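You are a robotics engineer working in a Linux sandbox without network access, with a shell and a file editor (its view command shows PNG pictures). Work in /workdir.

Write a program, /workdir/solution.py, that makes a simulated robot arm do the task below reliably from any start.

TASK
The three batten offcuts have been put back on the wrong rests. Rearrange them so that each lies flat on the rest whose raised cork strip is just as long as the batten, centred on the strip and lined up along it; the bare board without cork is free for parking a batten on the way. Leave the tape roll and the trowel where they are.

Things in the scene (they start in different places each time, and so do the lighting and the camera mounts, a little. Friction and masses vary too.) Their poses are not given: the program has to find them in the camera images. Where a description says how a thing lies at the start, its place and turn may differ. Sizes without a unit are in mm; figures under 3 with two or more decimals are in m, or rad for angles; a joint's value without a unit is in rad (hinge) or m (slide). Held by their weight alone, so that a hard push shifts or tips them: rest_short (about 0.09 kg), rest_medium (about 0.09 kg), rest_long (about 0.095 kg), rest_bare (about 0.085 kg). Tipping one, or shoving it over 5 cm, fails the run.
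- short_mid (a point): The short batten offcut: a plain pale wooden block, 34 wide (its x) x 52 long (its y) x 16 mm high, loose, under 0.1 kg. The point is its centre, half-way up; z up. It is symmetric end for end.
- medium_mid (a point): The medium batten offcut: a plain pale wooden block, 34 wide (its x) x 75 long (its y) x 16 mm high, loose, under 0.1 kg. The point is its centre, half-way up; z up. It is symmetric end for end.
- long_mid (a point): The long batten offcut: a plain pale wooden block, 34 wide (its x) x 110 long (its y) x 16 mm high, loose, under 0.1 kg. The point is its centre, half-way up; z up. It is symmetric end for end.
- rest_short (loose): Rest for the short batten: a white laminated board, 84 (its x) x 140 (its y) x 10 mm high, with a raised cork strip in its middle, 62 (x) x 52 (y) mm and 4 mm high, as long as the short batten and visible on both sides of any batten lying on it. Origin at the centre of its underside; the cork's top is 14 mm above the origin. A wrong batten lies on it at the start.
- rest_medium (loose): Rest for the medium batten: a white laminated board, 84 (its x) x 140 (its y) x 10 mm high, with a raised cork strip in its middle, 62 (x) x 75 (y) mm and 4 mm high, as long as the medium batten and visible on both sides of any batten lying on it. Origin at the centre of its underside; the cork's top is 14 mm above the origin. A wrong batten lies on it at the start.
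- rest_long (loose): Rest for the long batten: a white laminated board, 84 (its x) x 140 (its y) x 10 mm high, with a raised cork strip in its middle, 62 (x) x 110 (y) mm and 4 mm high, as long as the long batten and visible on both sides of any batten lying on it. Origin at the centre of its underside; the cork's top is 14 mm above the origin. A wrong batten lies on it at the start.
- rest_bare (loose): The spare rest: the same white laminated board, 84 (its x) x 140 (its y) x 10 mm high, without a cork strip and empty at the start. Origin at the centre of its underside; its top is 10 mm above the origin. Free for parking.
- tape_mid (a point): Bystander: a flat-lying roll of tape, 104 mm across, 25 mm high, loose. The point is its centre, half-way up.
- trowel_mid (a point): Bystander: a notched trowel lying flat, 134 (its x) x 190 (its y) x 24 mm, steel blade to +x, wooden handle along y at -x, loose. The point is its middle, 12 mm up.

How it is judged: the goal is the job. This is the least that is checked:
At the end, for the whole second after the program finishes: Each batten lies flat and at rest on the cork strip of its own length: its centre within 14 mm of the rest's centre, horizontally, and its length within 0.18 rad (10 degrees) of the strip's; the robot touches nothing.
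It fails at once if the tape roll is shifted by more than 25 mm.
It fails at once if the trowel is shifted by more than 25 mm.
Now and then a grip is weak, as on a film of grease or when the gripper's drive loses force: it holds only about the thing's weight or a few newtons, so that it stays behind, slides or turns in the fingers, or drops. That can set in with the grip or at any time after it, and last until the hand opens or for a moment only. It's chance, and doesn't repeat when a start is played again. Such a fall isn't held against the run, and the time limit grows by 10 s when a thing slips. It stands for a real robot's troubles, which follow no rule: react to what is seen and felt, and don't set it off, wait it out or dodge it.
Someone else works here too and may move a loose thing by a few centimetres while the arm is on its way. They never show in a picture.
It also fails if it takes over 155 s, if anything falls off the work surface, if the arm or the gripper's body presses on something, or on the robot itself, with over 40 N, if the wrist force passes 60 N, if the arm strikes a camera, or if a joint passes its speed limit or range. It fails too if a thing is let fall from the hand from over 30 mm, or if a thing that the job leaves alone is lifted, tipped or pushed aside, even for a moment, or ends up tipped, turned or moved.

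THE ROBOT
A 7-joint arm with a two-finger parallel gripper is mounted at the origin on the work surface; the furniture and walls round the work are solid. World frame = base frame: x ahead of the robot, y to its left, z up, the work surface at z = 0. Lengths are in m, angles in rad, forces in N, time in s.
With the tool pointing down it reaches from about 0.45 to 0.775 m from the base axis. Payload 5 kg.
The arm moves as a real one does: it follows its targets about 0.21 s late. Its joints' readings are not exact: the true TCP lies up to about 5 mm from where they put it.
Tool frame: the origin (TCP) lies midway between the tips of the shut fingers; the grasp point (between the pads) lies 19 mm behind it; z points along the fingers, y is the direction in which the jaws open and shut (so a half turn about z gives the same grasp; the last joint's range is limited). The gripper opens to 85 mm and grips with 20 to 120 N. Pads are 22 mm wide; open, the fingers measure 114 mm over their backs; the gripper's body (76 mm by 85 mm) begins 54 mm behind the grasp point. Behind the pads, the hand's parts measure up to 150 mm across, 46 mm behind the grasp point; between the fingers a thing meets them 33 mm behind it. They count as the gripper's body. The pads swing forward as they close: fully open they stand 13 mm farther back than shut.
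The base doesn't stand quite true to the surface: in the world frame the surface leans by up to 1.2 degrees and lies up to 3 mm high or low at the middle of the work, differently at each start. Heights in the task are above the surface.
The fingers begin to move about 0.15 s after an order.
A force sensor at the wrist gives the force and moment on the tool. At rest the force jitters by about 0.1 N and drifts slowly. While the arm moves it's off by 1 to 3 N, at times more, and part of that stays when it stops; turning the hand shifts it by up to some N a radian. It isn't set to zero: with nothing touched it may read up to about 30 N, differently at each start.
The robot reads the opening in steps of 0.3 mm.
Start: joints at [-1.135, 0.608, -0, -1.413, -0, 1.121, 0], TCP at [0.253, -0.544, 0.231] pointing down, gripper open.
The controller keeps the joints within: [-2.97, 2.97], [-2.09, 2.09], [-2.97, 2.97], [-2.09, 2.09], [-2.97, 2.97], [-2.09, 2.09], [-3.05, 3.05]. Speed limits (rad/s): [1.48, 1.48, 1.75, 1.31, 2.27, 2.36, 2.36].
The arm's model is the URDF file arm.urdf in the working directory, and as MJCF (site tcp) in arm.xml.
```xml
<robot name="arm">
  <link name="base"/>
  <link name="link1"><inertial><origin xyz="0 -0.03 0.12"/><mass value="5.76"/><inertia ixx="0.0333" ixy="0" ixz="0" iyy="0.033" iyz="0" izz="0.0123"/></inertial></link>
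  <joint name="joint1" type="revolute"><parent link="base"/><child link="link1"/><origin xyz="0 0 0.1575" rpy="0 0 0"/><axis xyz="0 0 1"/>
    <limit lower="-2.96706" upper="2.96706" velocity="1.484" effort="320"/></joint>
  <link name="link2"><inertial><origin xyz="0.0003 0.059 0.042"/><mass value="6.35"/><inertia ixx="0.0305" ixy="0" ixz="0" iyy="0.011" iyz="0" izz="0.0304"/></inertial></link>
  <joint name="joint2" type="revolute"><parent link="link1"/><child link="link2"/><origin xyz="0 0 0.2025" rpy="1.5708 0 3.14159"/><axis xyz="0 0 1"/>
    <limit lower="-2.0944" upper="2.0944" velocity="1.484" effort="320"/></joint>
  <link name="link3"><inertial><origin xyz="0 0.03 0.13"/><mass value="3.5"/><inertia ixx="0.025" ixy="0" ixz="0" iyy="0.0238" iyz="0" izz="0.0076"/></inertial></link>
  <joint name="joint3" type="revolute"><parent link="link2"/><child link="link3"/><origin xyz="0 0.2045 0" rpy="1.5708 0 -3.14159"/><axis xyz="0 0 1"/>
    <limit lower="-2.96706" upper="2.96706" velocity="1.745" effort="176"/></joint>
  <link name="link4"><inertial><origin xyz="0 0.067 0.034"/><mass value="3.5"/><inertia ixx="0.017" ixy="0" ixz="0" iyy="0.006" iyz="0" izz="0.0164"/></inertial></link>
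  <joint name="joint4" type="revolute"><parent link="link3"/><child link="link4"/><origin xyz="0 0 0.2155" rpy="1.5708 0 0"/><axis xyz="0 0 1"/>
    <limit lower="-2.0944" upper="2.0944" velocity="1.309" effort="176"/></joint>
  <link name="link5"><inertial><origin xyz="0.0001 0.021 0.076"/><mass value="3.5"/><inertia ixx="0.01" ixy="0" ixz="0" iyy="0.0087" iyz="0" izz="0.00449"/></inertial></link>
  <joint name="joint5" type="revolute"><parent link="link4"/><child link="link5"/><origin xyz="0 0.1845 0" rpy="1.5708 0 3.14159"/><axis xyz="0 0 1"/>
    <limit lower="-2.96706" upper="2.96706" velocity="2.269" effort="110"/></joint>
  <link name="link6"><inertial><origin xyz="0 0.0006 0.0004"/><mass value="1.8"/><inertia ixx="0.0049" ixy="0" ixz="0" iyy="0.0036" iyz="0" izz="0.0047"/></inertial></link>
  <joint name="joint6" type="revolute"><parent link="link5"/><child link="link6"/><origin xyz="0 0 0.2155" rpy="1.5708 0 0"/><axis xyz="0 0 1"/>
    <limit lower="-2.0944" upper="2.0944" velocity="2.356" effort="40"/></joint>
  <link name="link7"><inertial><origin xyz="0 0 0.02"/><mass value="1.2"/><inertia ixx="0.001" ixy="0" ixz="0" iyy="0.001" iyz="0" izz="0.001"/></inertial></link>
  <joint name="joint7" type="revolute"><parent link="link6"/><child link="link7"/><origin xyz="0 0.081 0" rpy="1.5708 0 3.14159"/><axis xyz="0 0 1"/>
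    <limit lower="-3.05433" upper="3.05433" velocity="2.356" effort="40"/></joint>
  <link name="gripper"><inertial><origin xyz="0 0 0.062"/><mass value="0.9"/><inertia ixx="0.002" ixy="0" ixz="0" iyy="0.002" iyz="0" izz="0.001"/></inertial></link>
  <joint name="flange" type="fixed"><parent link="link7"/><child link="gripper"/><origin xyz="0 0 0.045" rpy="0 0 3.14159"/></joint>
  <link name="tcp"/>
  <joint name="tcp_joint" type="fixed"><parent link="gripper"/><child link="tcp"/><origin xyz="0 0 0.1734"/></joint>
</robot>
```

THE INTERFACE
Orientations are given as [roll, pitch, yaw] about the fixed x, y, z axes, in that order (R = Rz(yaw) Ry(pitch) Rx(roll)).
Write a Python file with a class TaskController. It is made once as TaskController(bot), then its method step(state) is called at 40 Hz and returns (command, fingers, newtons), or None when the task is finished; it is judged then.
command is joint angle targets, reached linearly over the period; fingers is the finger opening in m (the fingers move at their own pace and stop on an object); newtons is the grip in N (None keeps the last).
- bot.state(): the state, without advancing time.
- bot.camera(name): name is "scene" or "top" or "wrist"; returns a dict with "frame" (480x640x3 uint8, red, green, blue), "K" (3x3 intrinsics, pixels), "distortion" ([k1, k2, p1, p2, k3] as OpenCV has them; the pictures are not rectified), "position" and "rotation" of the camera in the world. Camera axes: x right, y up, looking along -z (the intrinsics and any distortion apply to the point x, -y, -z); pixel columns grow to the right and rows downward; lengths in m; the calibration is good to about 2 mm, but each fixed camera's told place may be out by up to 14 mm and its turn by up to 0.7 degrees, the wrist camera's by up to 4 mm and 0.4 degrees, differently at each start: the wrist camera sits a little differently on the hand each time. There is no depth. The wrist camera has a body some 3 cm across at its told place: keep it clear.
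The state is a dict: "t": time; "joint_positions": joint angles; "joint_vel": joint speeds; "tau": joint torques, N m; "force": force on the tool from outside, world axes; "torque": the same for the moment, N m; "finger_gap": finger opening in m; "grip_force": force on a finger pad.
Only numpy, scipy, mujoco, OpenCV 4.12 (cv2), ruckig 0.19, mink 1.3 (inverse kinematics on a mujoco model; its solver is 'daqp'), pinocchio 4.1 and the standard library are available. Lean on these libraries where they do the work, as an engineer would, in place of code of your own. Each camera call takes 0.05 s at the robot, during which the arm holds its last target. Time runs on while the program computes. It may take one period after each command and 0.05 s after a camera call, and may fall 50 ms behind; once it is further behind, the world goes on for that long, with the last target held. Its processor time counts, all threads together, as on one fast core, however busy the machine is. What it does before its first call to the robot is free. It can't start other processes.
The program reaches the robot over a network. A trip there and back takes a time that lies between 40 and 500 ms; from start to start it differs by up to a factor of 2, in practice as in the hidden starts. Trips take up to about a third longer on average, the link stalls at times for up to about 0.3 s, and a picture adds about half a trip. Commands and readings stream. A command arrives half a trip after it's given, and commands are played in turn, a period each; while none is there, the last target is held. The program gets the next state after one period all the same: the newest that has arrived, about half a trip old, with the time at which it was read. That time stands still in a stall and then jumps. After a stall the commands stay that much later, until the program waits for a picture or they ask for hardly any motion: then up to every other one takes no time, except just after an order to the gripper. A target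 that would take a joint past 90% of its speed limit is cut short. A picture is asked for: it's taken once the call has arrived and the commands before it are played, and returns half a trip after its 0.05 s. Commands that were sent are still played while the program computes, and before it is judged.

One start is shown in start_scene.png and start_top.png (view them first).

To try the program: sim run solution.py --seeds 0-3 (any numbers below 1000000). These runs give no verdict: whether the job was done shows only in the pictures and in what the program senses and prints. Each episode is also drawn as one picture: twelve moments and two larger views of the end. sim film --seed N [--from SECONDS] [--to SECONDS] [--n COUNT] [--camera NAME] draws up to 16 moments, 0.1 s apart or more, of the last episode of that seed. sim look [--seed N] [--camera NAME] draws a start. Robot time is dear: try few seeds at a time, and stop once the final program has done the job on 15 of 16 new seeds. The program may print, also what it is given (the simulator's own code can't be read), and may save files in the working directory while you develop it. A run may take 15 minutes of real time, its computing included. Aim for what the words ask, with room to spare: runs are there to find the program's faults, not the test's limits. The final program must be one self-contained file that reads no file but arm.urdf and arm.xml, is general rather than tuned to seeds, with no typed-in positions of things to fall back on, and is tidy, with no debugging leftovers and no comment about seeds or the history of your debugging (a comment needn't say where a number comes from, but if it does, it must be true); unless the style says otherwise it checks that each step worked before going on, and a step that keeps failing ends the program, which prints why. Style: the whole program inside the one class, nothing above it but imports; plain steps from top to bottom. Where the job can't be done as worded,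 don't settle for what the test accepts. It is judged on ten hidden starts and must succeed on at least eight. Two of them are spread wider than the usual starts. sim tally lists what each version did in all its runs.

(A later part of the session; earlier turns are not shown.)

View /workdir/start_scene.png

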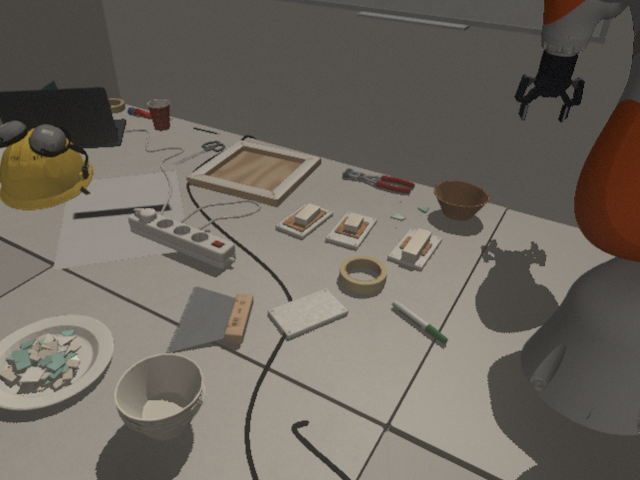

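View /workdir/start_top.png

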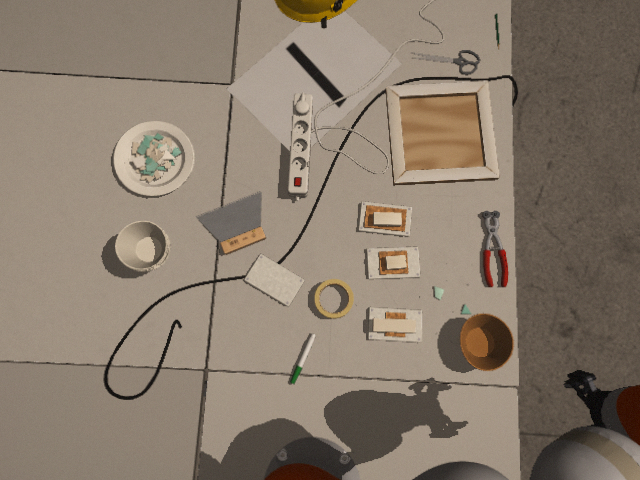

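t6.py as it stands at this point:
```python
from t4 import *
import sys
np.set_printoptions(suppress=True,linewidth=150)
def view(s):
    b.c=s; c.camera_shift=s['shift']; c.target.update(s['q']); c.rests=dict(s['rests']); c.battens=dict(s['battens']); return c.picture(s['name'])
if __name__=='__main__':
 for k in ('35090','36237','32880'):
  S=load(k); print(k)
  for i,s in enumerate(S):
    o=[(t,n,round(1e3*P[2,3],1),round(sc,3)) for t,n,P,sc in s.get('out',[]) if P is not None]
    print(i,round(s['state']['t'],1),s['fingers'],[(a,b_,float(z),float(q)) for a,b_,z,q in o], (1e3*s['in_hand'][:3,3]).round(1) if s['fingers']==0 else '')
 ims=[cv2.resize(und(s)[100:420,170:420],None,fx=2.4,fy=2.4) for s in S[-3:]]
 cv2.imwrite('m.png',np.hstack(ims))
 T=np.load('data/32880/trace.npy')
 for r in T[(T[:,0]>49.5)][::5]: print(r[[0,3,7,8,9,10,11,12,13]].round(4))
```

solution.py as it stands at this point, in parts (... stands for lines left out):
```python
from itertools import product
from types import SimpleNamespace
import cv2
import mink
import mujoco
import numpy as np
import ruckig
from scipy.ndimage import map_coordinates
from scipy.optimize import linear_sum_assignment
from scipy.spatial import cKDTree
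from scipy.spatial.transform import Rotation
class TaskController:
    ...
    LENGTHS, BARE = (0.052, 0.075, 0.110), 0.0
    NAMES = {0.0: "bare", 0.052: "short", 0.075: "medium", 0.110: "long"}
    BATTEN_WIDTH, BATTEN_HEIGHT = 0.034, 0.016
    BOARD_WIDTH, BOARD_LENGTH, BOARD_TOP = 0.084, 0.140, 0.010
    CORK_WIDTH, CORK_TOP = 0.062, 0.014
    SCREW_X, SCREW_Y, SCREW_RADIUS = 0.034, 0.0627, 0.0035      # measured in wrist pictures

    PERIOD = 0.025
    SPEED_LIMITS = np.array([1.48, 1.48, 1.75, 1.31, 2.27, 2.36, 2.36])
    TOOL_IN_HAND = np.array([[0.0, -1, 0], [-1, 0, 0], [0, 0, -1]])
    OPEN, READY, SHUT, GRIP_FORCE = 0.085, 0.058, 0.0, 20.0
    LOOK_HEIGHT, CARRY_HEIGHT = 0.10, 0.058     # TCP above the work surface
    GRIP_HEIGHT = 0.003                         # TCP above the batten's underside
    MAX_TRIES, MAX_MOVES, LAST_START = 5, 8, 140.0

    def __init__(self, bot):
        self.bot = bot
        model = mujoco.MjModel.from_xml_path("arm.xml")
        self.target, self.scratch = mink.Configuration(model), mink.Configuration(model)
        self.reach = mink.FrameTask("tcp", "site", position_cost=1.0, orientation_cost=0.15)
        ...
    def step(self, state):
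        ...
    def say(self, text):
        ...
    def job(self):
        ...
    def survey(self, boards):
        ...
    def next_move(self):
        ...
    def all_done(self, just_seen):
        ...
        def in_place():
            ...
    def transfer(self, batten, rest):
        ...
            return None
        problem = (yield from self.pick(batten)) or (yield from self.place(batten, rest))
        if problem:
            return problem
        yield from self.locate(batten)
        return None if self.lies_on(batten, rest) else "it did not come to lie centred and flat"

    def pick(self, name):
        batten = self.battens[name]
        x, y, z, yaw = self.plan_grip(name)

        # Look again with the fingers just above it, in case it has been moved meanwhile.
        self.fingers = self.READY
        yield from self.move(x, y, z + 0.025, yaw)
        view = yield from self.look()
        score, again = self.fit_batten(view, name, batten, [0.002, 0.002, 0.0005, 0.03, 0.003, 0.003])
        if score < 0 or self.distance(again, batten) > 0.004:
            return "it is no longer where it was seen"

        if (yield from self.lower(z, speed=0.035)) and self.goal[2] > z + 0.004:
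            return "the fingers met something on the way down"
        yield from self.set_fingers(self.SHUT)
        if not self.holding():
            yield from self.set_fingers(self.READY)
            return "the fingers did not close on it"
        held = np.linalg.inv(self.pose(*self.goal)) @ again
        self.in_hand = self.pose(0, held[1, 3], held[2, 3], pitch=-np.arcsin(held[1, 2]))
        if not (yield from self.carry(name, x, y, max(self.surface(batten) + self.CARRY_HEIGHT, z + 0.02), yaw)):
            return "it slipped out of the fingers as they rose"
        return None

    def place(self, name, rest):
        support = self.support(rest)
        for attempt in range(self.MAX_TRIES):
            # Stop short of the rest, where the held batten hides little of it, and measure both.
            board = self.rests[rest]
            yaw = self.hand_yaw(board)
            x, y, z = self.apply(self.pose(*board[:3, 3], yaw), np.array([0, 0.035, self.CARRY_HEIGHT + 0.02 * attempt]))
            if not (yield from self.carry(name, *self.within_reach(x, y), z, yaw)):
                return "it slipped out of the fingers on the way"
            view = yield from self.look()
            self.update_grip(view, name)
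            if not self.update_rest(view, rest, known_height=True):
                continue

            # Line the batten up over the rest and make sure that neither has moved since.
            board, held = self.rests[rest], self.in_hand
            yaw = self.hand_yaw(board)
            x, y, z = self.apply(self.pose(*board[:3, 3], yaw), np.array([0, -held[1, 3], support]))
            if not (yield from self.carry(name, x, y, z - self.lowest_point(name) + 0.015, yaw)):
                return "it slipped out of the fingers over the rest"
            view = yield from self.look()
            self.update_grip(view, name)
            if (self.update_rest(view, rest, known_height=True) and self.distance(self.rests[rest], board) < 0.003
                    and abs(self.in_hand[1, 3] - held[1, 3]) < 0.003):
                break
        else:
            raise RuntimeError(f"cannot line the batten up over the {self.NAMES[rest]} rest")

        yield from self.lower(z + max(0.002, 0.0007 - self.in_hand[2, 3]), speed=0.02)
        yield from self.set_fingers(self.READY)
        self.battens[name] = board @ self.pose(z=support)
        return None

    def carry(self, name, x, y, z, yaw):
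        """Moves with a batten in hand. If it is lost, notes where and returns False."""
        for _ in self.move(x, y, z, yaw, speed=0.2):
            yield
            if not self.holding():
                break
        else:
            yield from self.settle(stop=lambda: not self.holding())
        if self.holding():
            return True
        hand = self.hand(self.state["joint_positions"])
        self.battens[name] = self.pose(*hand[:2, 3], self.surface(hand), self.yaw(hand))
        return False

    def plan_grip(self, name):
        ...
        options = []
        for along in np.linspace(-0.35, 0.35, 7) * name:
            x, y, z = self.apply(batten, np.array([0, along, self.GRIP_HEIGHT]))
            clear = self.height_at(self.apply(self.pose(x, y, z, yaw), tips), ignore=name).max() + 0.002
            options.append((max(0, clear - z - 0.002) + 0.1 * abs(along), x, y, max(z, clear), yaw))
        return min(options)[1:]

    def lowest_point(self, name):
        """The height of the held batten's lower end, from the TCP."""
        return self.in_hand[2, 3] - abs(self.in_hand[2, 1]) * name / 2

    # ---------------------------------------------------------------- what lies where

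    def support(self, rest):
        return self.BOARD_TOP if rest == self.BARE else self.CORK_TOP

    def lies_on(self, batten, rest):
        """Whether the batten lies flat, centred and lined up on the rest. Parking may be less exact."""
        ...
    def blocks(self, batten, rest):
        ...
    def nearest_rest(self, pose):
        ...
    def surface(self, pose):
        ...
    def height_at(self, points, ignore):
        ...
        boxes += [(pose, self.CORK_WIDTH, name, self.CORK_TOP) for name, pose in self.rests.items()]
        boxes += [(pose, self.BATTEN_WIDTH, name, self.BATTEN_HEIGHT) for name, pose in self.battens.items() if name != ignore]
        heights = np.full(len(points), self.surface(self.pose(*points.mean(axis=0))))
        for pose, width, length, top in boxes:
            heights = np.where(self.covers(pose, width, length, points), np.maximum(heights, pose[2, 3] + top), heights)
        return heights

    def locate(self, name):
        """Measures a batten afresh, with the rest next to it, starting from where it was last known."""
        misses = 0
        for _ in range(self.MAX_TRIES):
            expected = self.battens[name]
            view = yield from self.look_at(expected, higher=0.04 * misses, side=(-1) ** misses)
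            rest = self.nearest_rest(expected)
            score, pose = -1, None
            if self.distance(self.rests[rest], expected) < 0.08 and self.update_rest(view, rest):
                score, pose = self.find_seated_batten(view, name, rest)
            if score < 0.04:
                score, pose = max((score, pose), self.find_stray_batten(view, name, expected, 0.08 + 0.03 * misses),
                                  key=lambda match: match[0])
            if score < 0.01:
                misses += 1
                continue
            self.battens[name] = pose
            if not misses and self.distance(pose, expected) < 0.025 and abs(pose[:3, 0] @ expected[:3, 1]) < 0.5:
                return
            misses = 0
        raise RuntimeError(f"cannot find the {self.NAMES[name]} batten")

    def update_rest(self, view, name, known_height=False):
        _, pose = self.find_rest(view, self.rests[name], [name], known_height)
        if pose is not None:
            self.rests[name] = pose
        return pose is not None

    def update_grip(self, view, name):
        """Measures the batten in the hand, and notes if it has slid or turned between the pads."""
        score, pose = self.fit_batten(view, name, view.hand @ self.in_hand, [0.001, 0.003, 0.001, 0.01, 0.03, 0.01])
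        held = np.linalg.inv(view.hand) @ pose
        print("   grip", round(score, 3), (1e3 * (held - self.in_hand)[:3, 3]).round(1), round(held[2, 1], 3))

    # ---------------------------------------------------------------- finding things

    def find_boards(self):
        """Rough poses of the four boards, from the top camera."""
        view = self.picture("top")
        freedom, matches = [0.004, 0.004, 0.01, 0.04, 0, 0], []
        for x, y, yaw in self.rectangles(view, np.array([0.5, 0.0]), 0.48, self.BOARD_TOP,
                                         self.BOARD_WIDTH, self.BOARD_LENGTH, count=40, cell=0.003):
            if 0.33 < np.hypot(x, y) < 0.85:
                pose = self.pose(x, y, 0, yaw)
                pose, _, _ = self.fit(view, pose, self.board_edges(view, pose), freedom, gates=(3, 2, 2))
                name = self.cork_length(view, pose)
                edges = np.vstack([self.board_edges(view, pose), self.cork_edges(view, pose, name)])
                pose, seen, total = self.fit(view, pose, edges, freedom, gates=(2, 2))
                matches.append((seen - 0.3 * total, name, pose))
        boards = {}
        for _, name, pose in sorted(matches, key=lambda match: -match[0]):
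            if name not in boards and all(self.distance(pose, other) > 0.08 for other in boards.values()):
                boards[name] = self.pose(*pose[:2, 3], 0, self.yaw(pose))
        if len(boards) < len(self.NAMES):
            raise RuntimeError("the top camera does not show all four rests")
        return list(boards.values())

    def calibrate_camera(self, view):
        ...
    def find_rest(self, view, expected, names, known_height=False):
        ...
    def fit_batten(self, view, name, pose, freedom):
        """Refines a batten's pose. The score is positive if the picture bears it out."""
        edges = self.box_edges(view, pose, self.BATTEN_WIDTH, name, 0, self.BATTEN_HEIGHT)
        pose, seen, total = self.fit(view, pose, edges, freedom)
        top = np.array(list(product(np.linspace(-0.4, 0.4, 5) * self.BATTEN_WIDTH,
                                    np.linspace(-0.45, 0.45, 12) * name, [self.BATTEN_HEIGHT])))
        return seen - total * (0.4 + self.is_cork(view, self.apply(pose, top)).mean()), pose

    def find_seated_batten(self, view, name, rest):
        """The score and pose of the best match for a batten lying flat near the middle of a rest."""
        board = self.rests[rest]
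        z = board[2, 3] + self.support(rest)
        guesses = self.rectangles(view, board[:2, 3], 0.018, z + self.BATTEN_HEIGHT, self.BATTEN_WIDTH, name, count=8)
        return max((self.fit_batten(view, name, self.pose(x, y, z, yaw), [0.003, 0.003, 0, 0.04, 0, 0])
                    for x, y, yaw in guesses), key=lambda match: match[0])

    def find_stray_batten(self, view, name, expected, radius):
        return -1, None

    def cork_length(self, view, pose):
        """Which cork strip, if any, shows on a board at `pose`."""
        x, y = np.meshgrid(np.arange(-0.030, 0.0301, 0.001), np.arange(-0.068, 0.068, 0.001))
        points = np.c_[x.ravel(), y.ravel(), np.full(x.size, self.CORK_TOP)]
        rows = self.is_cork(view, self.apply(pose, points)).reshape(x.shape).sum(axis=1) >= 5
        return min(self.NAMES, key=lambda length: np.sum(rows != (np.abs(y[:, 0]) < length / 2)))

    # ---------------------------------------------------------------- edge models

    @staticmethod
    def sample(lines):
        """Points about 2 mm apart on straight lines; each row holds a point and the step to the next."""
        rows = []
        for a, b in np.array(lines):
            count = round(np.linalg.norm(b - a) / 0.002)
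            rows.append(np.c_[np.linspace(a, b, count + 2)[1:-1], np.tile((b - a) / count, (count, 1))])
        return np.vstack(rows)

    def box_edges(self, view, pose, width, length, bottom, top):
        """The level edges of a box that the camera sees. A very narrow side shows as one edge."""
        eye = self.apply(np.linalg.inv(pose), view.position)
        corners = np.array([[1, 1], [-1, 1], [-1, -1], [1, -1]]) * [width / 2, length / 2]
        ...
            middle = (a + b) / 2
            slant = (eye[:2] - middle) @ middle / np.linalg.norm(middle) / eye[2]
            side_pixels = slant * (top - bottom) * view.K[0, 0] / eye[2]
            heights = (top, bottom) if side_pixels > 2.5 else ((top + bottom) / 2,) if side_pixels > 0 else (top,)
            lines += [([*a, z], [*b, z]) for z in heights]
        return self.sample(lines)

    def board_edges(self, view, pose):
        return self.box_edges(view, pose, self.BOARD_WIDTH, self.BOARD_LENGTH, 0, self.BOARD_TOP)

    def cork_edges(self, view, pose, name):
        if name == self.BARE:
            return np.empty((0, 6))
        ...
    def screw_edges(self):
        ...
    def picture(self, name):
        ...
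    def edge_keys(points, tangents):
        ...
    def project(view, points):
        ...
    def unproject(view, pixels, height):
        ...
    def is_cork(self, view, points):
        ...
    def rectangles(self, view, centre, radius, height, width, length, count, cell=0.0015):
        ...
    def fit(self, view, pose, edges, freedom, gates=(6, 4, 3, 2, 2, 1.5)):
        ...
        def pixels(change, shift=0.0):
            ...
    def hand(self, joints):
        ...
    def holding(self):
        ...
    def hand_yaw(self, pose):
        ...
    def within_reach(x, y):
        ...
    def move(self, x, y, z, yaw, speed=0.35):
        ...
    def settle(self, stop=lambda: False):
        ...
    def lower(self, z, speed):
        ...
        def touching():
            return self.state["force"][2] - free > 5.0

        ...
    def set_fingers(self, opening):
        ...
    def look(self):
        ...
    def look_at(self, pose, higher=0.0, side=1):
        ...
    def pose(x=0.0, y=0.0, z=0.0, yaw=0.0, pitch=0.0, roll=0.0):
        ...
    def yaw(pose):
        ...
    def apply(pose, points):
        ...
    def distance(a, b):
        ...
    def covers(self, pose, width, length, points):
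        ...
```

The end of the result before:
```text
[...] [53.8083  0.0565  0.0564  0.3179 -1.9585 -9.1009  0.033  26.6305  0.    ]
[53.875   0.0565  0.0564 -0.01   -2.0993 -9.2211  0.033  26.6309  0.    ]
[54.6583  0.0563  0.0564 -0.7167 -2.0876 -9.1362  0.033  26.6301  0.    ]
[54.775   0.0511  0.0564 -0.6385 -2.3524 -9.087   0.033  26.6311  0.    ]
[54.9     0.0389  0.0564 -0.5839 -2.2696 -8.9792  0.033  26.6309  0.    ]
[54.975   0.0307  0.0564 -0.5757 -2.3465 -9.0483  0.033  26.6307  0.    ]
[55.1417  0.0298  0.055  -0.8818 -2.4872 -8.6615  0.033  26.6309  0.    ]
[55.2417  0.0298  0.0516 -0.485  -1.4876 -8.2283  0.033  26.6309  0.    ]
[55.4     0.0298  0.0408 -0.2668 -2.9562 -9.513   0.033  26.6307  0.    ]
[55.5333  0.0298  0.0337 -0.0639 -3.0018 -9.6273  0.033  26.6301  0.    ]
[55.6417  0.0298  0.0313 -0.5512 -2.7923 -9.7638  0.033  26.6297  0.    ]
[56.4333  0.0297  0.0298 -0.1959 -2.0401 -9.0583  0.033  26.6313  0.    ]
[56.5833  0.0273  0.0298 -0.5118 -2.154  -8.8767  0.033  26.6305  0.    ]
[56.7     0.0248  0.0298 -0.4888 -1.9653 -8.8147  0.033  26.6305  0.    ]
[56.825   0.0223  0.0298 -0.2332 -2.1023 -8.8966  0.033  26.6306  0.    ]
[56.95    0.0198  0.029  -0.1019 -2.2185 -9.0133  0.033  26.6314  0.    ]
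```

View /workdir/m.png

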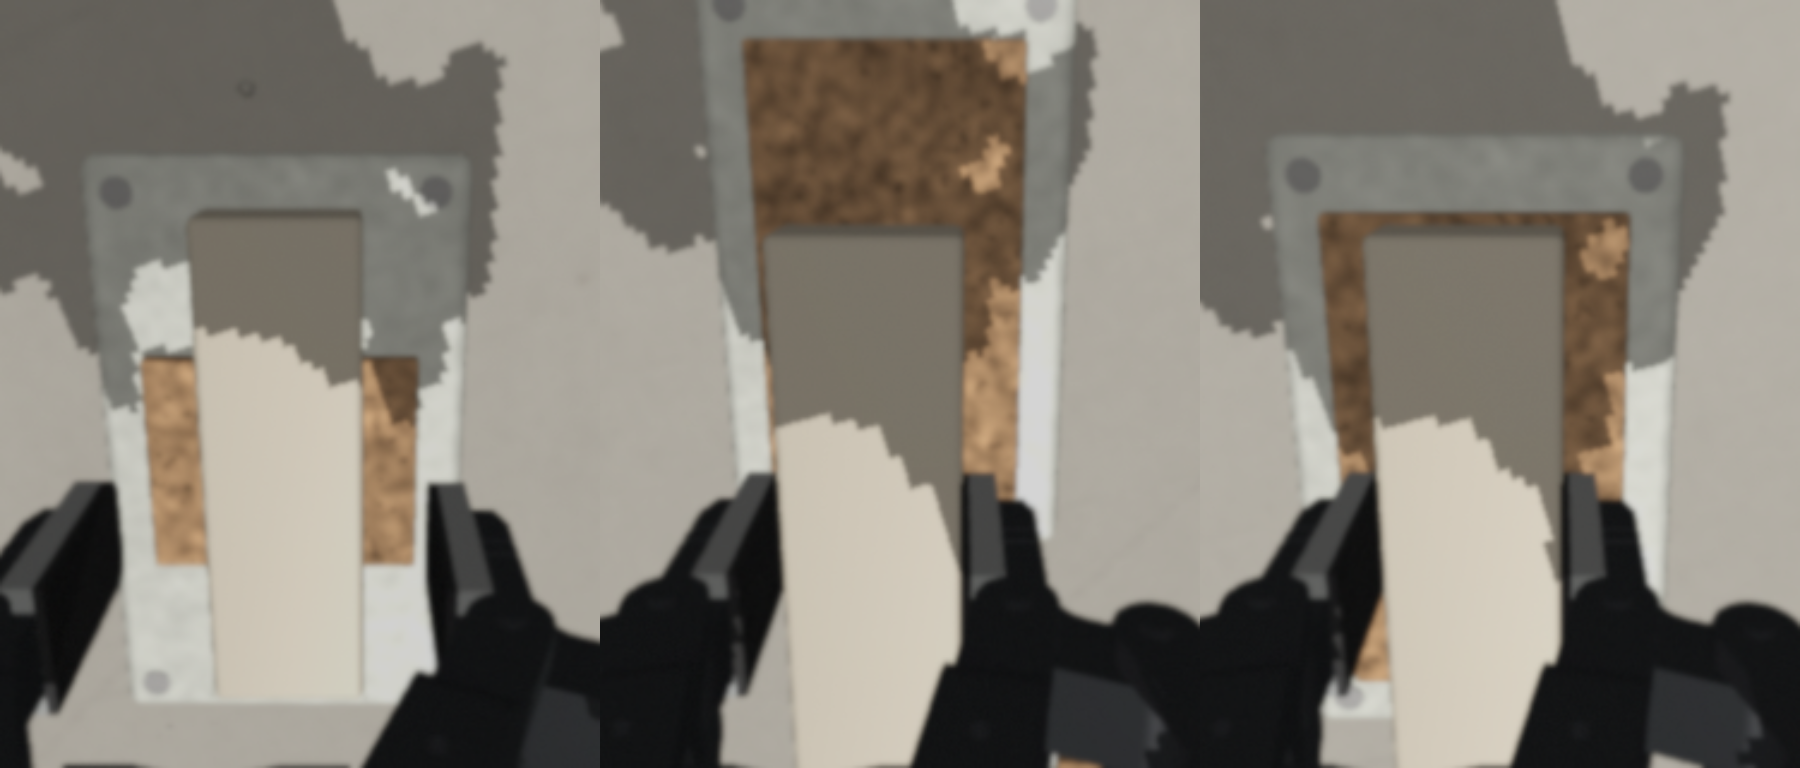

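```bash
cd /workdir; python3 - <<'E'
s=open('solution.py').read()
def rep(a,b):
    global s
    assert s.count(a)==1,a
    s=s.replace(a,b)
def between(a,b,new):
    global s
    i=s.index(a); j=s.index(b,i); s=s[:i]+new+s[j:]
between('    def update_grip(','    # ---------------------------------------------------------------- finding','''    def update_grip(self, view, name):
        """Measures the batten in the hand. Returns whether it still sits as it did."""
        y, z = self.in_hand[1:3, 3]
        freedom = [0.001, 0.004, 0.003, 0.01, 0.05, 0.01]
        score, pose = self.fit_batten(view, name, view.hand @ self.in_hand, freedom)
        for shift, sag, pitch in product((-0.012, 0, 0.012), (0.003, 0.009), (-0.5, -0.25, 0, 0.25, 0.5)):
            other = self.fit_batten(view, name, view.hand @ self.pose(0, y + shift, z - sag, pitch=pitch), freedom)
            if other[0] > score + 0.005:
                score, pose = other
        held = np.linalg.inv(view.hand) @ pose
        change = np.linalg.inv(self.in_hand) @ held
        print("   grip", round(score, 3), (1e3 * change[:3, 3]).round(1), round(change[2, 1], 3))
        if score < 0.02:
            return False
        if abs(change[1, 3]) < 0.002 and -0.001 < change[2, 3] < 0.003 and abs(change[2, 1]) < 0.06:
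            return True
        self.in_hand = self.pose(0, *held[1:3, 3], pitch=np.arcsin(held[2, 1]))
        return False

''')
open('solution.py','w').write(s)
E
cat > t7.py <<'E'
from t6 import *
for k in ('35090','36237','32880'):
  S=load(k); print(k)
  for i,s in enumerate(S):
    if s['fingers']==0:
        v=view(s); c.in_hand=s['in_hand'].copy(); c.in_hand[2,3]=-.003
        n=[o[1] for t in S[:i] for o in t.get('out',[]) if o[0]=='bat'][-1]
        t=time.time(); print(n,end=''); c.update_grip(v,n)
print(time.time()-t)
E
python3 t7.py; for s in $(seq 20 49); do sim look --seed $s --camera top; done | tail -1
```

```text
35090
0.075   grip 0.115 [0.2 0.2 0.8] 0.02
0.075   grip 0.121 [0.1 0.4 0.6] 0.017
0.11   grip 0.116 [ 0.1 -0.1  0.1] 0.003
0.11   grip 0.116 [ 0.1 -0.1  0.3] 0.0
0.052   grip 0.111 [0.2 0.2 0.8] 0.015
0.052   grip 0.111 [0.2 0.1 1.1] 0.011
0.075   grip 0.118 [ 0.1 -0.3  1.3] 0.012
0.075   grip 0.121 [ 0.1 -0.3  1.6] 0.009
36237
0.052   grip 0.098 [0.6 0.4 0.8] 0.016
0.052   grip 0.073 [0.6 0.4 0.7] 0.015
0.075   grip 0.098 [ 0.3 -0.   1. ] 0.011
0.075   grip 0.085 [ 0.1 -0.5  2. ] -0.001
0.11   grip 0.105 [ 0.5  0.4 -0.1] 0.014
0.11   grip 0.123 [ 0.7 -2.4 -1.1] -0.019
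0.052   grip 0.09 [0.6 0.1 0.3] 0.02
0.052   grip 0.083 [ 0.3 -0.4  1.5] 0.009
32880
0.052   grip 0.102 [0.2 0.1 1.7] 0.027
0.052   grip 0.109 [0.2 0.1 1.7] 0.022
0.075   grip 0.113 [0.1 0.1 1.4] 0.021
0.075   grip 0.12 [-0.   0.   2.5] 0.028
0.11   grip 0.103 [-0.   0.3 -4.4] 0.026
0.11   grip 0.122 [ 0.2  0.2 -3.8] 0.023
0.1289958953857422
picture: /workdir/pics/look_37.png
```

```bash
cd /workdir; python3 - <<'E'
s=open('solution.py').read()
def rep(a,b):
    global s
    assert s.count(a)==1,a
    s=s.replace(a,b)
def between(a,b,new):
    global s
    i=s.index(a); j=s.index(b,i); s=s[:i]+new+s[j:]
rep('''        if score < 0.02:
            return False
        if abs(change[1, 3]) < 0.002 and -0.001 < change[2, 3] < 0.003 and abs(change[2, 1]) < 0.06:
            return True
        self.in_hand = self.pose(0, *held[1:3, 3], pitch=np.arcsin(held[2, 1]))
        return False
''','''        if score < 0.02:
            return False
        if abs(change[1, 3]) < 0.003 and -0.0015 < change[2, 3] < 0.004 and abs(change[2, 1]) < 0.06:
            return True
        self.say("it has shifted between the pads")
        self.in_hand = self.pose(0, *held[1:3, 3], pitch=np.arcsin(held[2, 1]))
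        return False
''')
between('    def pick(','    def carry(','''    def pick(self, name):
        batten = self.battens[name]
        x, y, z, yaw = self.plan_grip(name)

        # Look again with the fingers just above it, in case it has been moved meanwhile.
        self.fingers = self.READY
        yield from self.move(x, y, z + 0.025, yaw)
        view = yield from self.look()
        score, again = self.fit_batten(view, name, batten, [0.002, 0.002, 0.001, 0.03, 0.005, 0.005])
        if score < 0 or self.distance(again, batten) > 0.004:
            return "it is no longer where it was seen"

        # Off the rests there may be things beside it that are not modelled, so feel the way down.
        on_rest = self.distance(self.rests[self.nearest_rest(batten)], batten) < 0.03 and batten[2, 2] > np.cos(0.05)
        touched = yield from self.lower(z, speed=0.035 if on_rest else self.CREEP)
        if touched and self.goal[2] > z + 0.006:
            return "the fingers met something on the way down"
        yield from self.set_fingers(self.SHUT)
        if not self.holding():
            yield from self.set_fingers(self.READY)
            return "the fingers did not close on it"

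        held = np.linalg.inv(self.pose(*self.goal)) @ batten
        self.in_hand = self.pose(0, *held[1:3, 3], pitch=-np.arcsin(held[1, 2]))
        if not (yield from self.carry(name, x, y, max(self.surface(batten) + self.CARRY_HEIGHT, z + 0.02), yaw)):
            return "it slipped out of the fingers as they rose"
        return None

    def place(self, name, rest):
        support, firm = self.support(rest), True
        for attempt in range(self.MAX_TRIES):
            # Stop short of the rest, where the held batten hides little of it, and measure both.
            board = self.rests[rest]
            yaw = self.hand_yaw(board)
            x, y, z = self.apply(self.pose(*board[:3, 3], yaw), np.array([0, 0.035, self.CARRY_HEIGHT + 0.02 * attempt]))
            if not (yield from self.carry(name, *self.within_reach(x, y), z, yaw)):
                return "it slipped out of the fingers on the way"
            view = yield from self.look()
            firm &= self.update_grip(view, name)
            if not self.update_rest(view, rest, known_height=True):
                continue

            # Line the batten up over the rest and make sure that neither has moved since.
            board, offset = self.rests[rest], self.in_hand[1, 3]
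            yaw = self.hand_yaw(board)
            x, y, z = self.apply(self.pose(*board[:3, 3], yaw), np.array([0, -offset, support]))
            if not (yield from self.carry(name, x, y, z + self.hang(name) + 0.012, yaw)):
                return "it slipped out of the fingers over the rest"
            view = yield from self.look()
            firm &= self.update_grip(view, name)
            if (self.update_rest(view, rest, known_height=True) and self.distance(self.rests[rest], board) < 0.003
                    and abs(self.in_hand[1, 3] - offset) < 0.004):
                break
        else:
            raise RuntimeError(f"cannot line the batten up over the {self.NAMES[rest]} rest")

        # Contact is very stiff: creep, and let go at the first touch or a hair above the rest.
        yield from self.lower(z + max(self.GRIP_HEIGHT, self.hang(name)) + (0.0008 if firm else 0.002), self.CREEP)
        yield from self.set_fingers(self.READY)
        self.battens[name] = self.pose(*self.apply(board, np.array([0, 0, support])), yaw)
        return None

''')
between('    def lowest_point(','    # ---------------------------------------------------------------- what lies','''    def hang(self, name):
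        """How far the held batten reaches below the TCP; a low end counts up to where it would swing level."""
        return min(abs(self.in_hand[2, 1]) * name / 2, 0.010) - self.in_hand[2, 3]

''')
rep('''    MAX_TRIES,''','''    CREEP = 0.003                               # m/s, slow enough to stop on a touch
    MAX_TRIES,''')
rep('- free > 5.0','- free > 4.0')
between('    def locate(','    def update_rest(','''    def locate(self, name):
        """Measures a batten afresh, with the rest next to it, starting from where it was last known."""
        misses = 0
        for _ in range(self.MAX_TRIES):
            expected = self.battens[name]
            view = yield from self.look_at(expected, higher=0.04 * misses, side=(-1) ** misses)
            rest = self.nearest_rest(expected)
            taken = any(self.blocks(other, rest) for other in self.LENGTHS if other != name)
            score, pose = -1, None
            if self.distance(self.rests[rest], expected) < 0.08 and not taken and self.update_rest(view, rest):
                score, pose = self.find_seated_batten(view, name, rest)
            if score < 0.05 or self.distance(pose, self.rests[rest]) > 0.014:
                score, pose = max((score, pose), self.find_stray_batten(view, name, expected, 0.08 + 0.03 * misses),
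                                  key=lambda match: match[0])
            if score < 0.025:
                misses += 1
                continue
            self.battens[name] = pose
            if not misses and self.distance(pose, expected) < 0.025 and abs(pose[:3, 0] @ expected[:3, 1]) < 0.5:
                return
            misses = 0
        raise RuntimeError(f"cannot find the {self.NAMES[name]} batten")

''')
between('    def find_stray_batten(','    def cork_length(','''    def find_stray_batten(self, view, name, expected, radius):
        """The score and pose of the best match for a batten lying anywhere near `expected`, level or not."""
        known = [self.apply(pose, edges(view, pose)[:, :3]) for rest, pose in self.rests.items()
                 for edges in (self.board_edges, lambda view, pose: self.cork_edges(view, pose, rest))]
        known += [self.apply(pose, self.batten_edges(view, pose, other)[:, :3])
                  for other, pose in self.battens.items() if other != name]
        unexplained = cKDTree(self.project(view, np.vstack(known))).query(view.points, distance_upper_bound=3)[0] > 3
        view = SimpleNamespace(**{**vars(view), "weights": view.weights * unexplained})

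        matches = []
        for z in self.surface(expected) + np.array([0, 0.007, 0.014, 0.027]):
            for x, y, yaw in self.rectangles(view, expected[:2, 3], radius, z + self.BATTEN_HEIGHT,
                                             self.BATTEN_WIDTH, name, count=5):
                score, pose = self.fit_batten(view, name, self.pose(x, y, z, yaw), [0.003, 0.003, 0.003, 0.04, 0.06, 0.1])
                matches.append((score - 0.02, pose))
                level = self.pose(*pose[:2, 3], self.height_at(pose[None, :3, 3], ignore=name)[0], self.yaw(pose))
                matches.append(self.fit_batten(view, name, level, [0.003, 0.003, 0.0003, 0.04, 0.003, 0.003]))
        return max(matches, key=lambda match: match[0])

''')
rep('''        edges = self.box_edges(view, pose, self.BATTEN_WIDTH, name, 0, self.BATTEN_HEIGHT)
        pose, seen, total = self.fit(view, pose, edges, freedom)''','''        pose, seen, total = self.fit(view, pose, self.batten_edges(view, pose, name), freedom)''')
rep('''    def board_edges(''','''    def batten_edges(self, view, pose, name):
        return self.box_edges(view, pose, self.BATTEN_WIDTH, name, 0, self.BATTEN_HEIGHT)

    def board_edges(''')
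rep('''        known = [self.apply(pose, edges(view, pose)[:, :3]) for rest, pose in self.rests.items()
                 for edges in (self.board_edges, lambda view, pose: self.cork_edges(view, pose, rest))]
''','''        known = [self.apply(pose, np.vstack([self.board_edges(view, pose), self.cork_edges(view, pose, rest)])[:, :3])
                 for rest, pose in self.rests.items()]
''')
open('solution.py','w').write(s)
E
cat > t8.py <<'E'
from t6 import *
import inspect,textwrap
src=textwrap.dedent(inspect.getsource(T.find_boards)).replace("for _, name, pose in sorted","self.m=[]\n    for sc, name, pose in sorted").replace("        if name not in boards and","        if all(self.distance(pose,p)>.08 for _,_,p in self.m): self.m.append((sc,name,pose))\n        if name not in boards and")
exec(src); ims=[]
s0=load('32880')[0]
for i in list(range(1,7))+list(range(8,38)):
    s=dict(s0,frame=cv2.imread(f'pics/look_{i}.png')[...,::-1].copy(),position=[.34,-.01,1.35],rotation=[.19,0,-1.58]); b.c=s
    try: bs=find_boards(c)
    except RuntimeError as e: print(e); bs=[]
    print(i,[(round(float(a),2),n) for a,n,_ in c.m[:7]], 'r',[round(float(np.hypot(*P[:2,3])),2) for P in bs])
    v=c.picture('top'); im=und(s)
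    for P in bs: cv2.circle(im,tuple(c.project(v,P[None,:3,3])[0].astype(int).tolist()),4,(255,0,0),-1)
    ims.append(im[160:380,180:500])
cv2.imwrite('m.png',np.vstack([np.hstack(ims[i:i+6]) for i in range(0,36,6)]))
E
python3 t8.py
```

View /workdir/m.png

```text
1 [(0.5, 0.11), (0.44, 0.075), (0.37, 0.052), (0.29, 0.0), (0.09, 0.0), (0.09, 0.0), (0.08, 0.0)] r [0.5, 0.61, 0.59, 0.72]
2 [(0.49, 0.11), (0.45, 0.075), (0.31, 0.052), (0.28, 0.0), (0.1, 0.0), (0.1, 0.0), (0.09, 0.0)] r [0.71, 0.65, 0.56, 0.49]
3 [(0.42, 0.11), (0.39, 0.075), (0.35, 0.052), (0.25, 0.0), (0.11, 0.0), (0.1, 0.0), (0.09, 0.0)] r [0.68, 0.68, 0.46, 0.51]
4 [(0.5, 0.11), (0.46, 0.075), (0.37, 0.052), (0.3, 0.0), (0.11, 0.0), (0.1, 0.0), (0.09, 0.0)] r [0.6, 0.54, 0.57, 0.46]
5 [(0.51, 0.11), (0.45, 0.075), (0.35, 0.052), (0.24, 0.0), (0.09, 0.0), (0.07, 0.11), (0.05, 0.0)] r [0.56, 0.52, 0.7, 0.68]
6 [(0.51, 0.11), (0.47, 0.075), (0.32, 0.052), (0.29, 0.0), (0.11, 0.0), (0.11, 0.0), (0.09, 0.0)] r [0.56, 0.46, 0.61, 0.51]
8 [(0.49, 0.11), (0.35, 0.052), (0.24, 0.0), (0.24, 0.075), (0.18, 0.0), (0.11, 0.0), (0.09, 0.0)] r [0.55, 0.7, 0.57, 0.45]
9 [(0.48, 0.11), (0.38, 0.075), (0.35, 0.052), (0.28, 0.0), (0.11, 0.0), (0.08, 0.0), (0.05, 0.0)] r [0.54, 0.68, 0.68, 0.54]
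10 [(0.5, 0.11), (0.46, 0.075), (0.34, 0.052), (0.3, 0.0), (0.11, 0.0), (0.11, 0.0), (0.09, 0.075)] r [0.6, 0.45, 0.49, 0.7]
11 [(0.44, 0.11), (0.38, 0.075), (0.29, 0.052), (0.21, 0.0), (0.1, 0.075), (0.1, 0.0), (0.1, 0.0)] r [0.47, 0.57, 0.64, 0.43]
12 [(0.34, 0.11), (0.31, 0.075), (0.26, 0.052), (0.18, 0.0), (0.1, 0.0), (0.1, 0.0), (0.09, 0.0)] r [0.48, 0.46, 0.64, 0.64]
13 [(0.45, 0.075), (0.44, 0.11), (0.35, 0.052), (0.3, 0.0), (0.13, 0.0), (0.13, 0.0), (0.1, 0.0)] r [0.74, 0.63, 0.58, 0.49]
14 [(0.51, 0.11), (0.46, 0.075), (0.38, 0.052), (0.28, 0.0), (0.1, 0.0), (0.09, 0.075), (0.07, 0.0)] r [0.44, 0.53, 0.62, 0.7]
15 [(0.44, 0.11), (0.43, 0.075), (0.32, 0.052), (0.29, 0.0), (0.11, 0.0), (0.11, 0.0), (0.06, 0.0)] r [0.72, 0.52, 0.59, 0.45]
16 [(0.44, 0.11), (0.36, 0.075), (0.3, 0.0), (0.29, 0.052), (0.11, 0.0), (0.1, 0.0), (0.09, 0.052)] r [0.45, 0.46, 0.68, 0.54]
17 [(0.5, 0.11), (0.47, 0.075), (0.3, 0.052), (0.29, 0.0), (0.11, 0.0), (0.11, 0.0), (0.06, 0.0)] r [0.56, 0.46, 0.71, 0.69]
18 [(0.48, 0.11), (0.46, 0.075), (0.36, 0.052), (0.28, 0.0), (0.11, 0.0), (0.11, 0.0), (0.1, 0.0)] r [0.52, 0.59, 0.72, 0.62]
19 [(0.47, 0.11), (0.43, 0.075), (0.3, 0.052), (0.29, 0.0), (0.1, 0.0), (0.1, 0.0), (0.09, 0.0)] r [0.52, 0.48, 0.63, 0.72]
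the top camera does not show all four rests
20 [(0.39, 0.11), (0.31, 0.052), (0.24, 0.0), (0.12, 0.0), (0.1, 0.0), (0.09, 0.0), (0.07, 0.0)] r []
21 [(0.39, 0.11), (0.34, 0.075), (0.29, 0.052), (0.22, 0.0), (0.2, 0.0), (0.04, 0.0), (-0.0, 0.11)] r [0.44, 0.49, 0.61, 0.62]
22 [(0.49, 0.11), (0.45, 0.075), (0.37, 0.052), (0.29, 0.0), (0.1, 0.0), (0.09, 0.0), (0.08, 0.0)] r [0.56, 0.71, 0.57, 0.74]
23 [(0.49, 0.11), (0.47, 0.075), (0.37, 0.052), (0.29, 0.0), (0.1, 0.0), (0.09, 0.0), (0.09, 0.0)] r [0.45, 0.46, 0.69, 0.67]
24 [(0.49, 0.11), (0.46, 0.075), (0.38, 0.052), (0.29, 0.0), (0.1, 0.0), (0.1, 0.0), (0.09, 0.0)] r [0.63, 0.67, 0.5, 0.45]
25 [(0.45, 0.075), (0.44, 0.11), (0.35, 0.052), (0.27, 0.0), (0.12, 0.0), (0.1, 0.0), (0.09, 0.0)] r [0.44, 0.72, 0.58, 0.52]
26 [(0.49, 0.11), (0.43, 0.075), (0.36, 0.052), (0.29, 0.0), (0.1, 0.075), (0.09, 0.0), (0.09, 0.0)] r [0.58, 0.66, 0.5, 0.4]
27 [(0.49, 0.11), (0.47, 0.075), (0.36, 0.052), (0.3, 0.0), (0.11, 0.0), (0.09, 0.0), (0.08, 0.0)] r [0.73, 0.66, 0.46, 0.53]
28 [(0.45, 0.075), (0.44, 0.11), (0.3, 0.052), (0.27, 0.0), (0.1, 0.0), (0.09, 0.0), (0.09, 0.0)] r [0.51, 0.52, 0.67, 0.67]
29 [(0.41, 0.11), (0.37, 0.075), (0.31, 0.052), (0.27, 0.0), (0.16, 0.0), (0.1, 0.0), (0.09, 0.0)] r [0.55, 0.42, 0.54, 0.72]
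30 [(0.38, 0.11), (0.32, 0.075), (0.28, 0.052), (0.28, 0.0), (0.12, 0.0), (0.12, 0.0), (0.11, 0.0)] r [0.66, 0.46, 0.54, 0.69]
31 [(0.51, 0.11), (0.47, 0.075), (0.38, 0.052), (0.29, 0.0), (0.1, 0.0), (0.09, 0.0), (0.08, 0.0)] r [0.73, 0.56, 0.47, 0.65]
32 [(0.48, 0.11), (0.4, 0.075), (0.37, 0.052), (0.3, 0.0), (0.16, 0.0), (0.11, 0.0), (0.09, 0.0)] r [0.53, 0.68, 0.59, 0.47]
33 [(0.5, 0.11), (0.43, 0.075), (0.29, 0.052), (0.28, 0.0), (0.18, 0.0), (0.13, 0.0), (0.12, 0.0)] r [0.72, 0.59, 0.42, 0.58]
34 [(0.45, 0.11), (0.44, 0.075), (0.37, 0.052), (0.23, 0.0), (0.1, 0.0), (0.09, 0.0), (0.09, 0.0)] r [0.47, 0.6, 0.62, 0.73]
35 [(0.43, 0.075), (0.42, 0.11), (0.31, 0.052), (0.28, 0.0), (0.1, 0.0), (0.1, 0.0), (0.08, 0.0)] r [0.48, 0.71, 0.58, 0.49]
36 [(0.38, 0.075), (0.35, 0.11), (0.3, 0.052), (0.21, 0.0), (0.11, 0.0), (0.11, 0.0), (0.09, 0.0)] r [0.5, 0.44, 0.66, 0.66]
37 [(0.46, 0.11), (0.45, 0.075), (0.37, 0.052), (0.19, 0.0), (0.1, 0.0), (0.1, 0.0), (0.09, 0.0)] r [0.6, 0.45, 0.48, 0.71]
```

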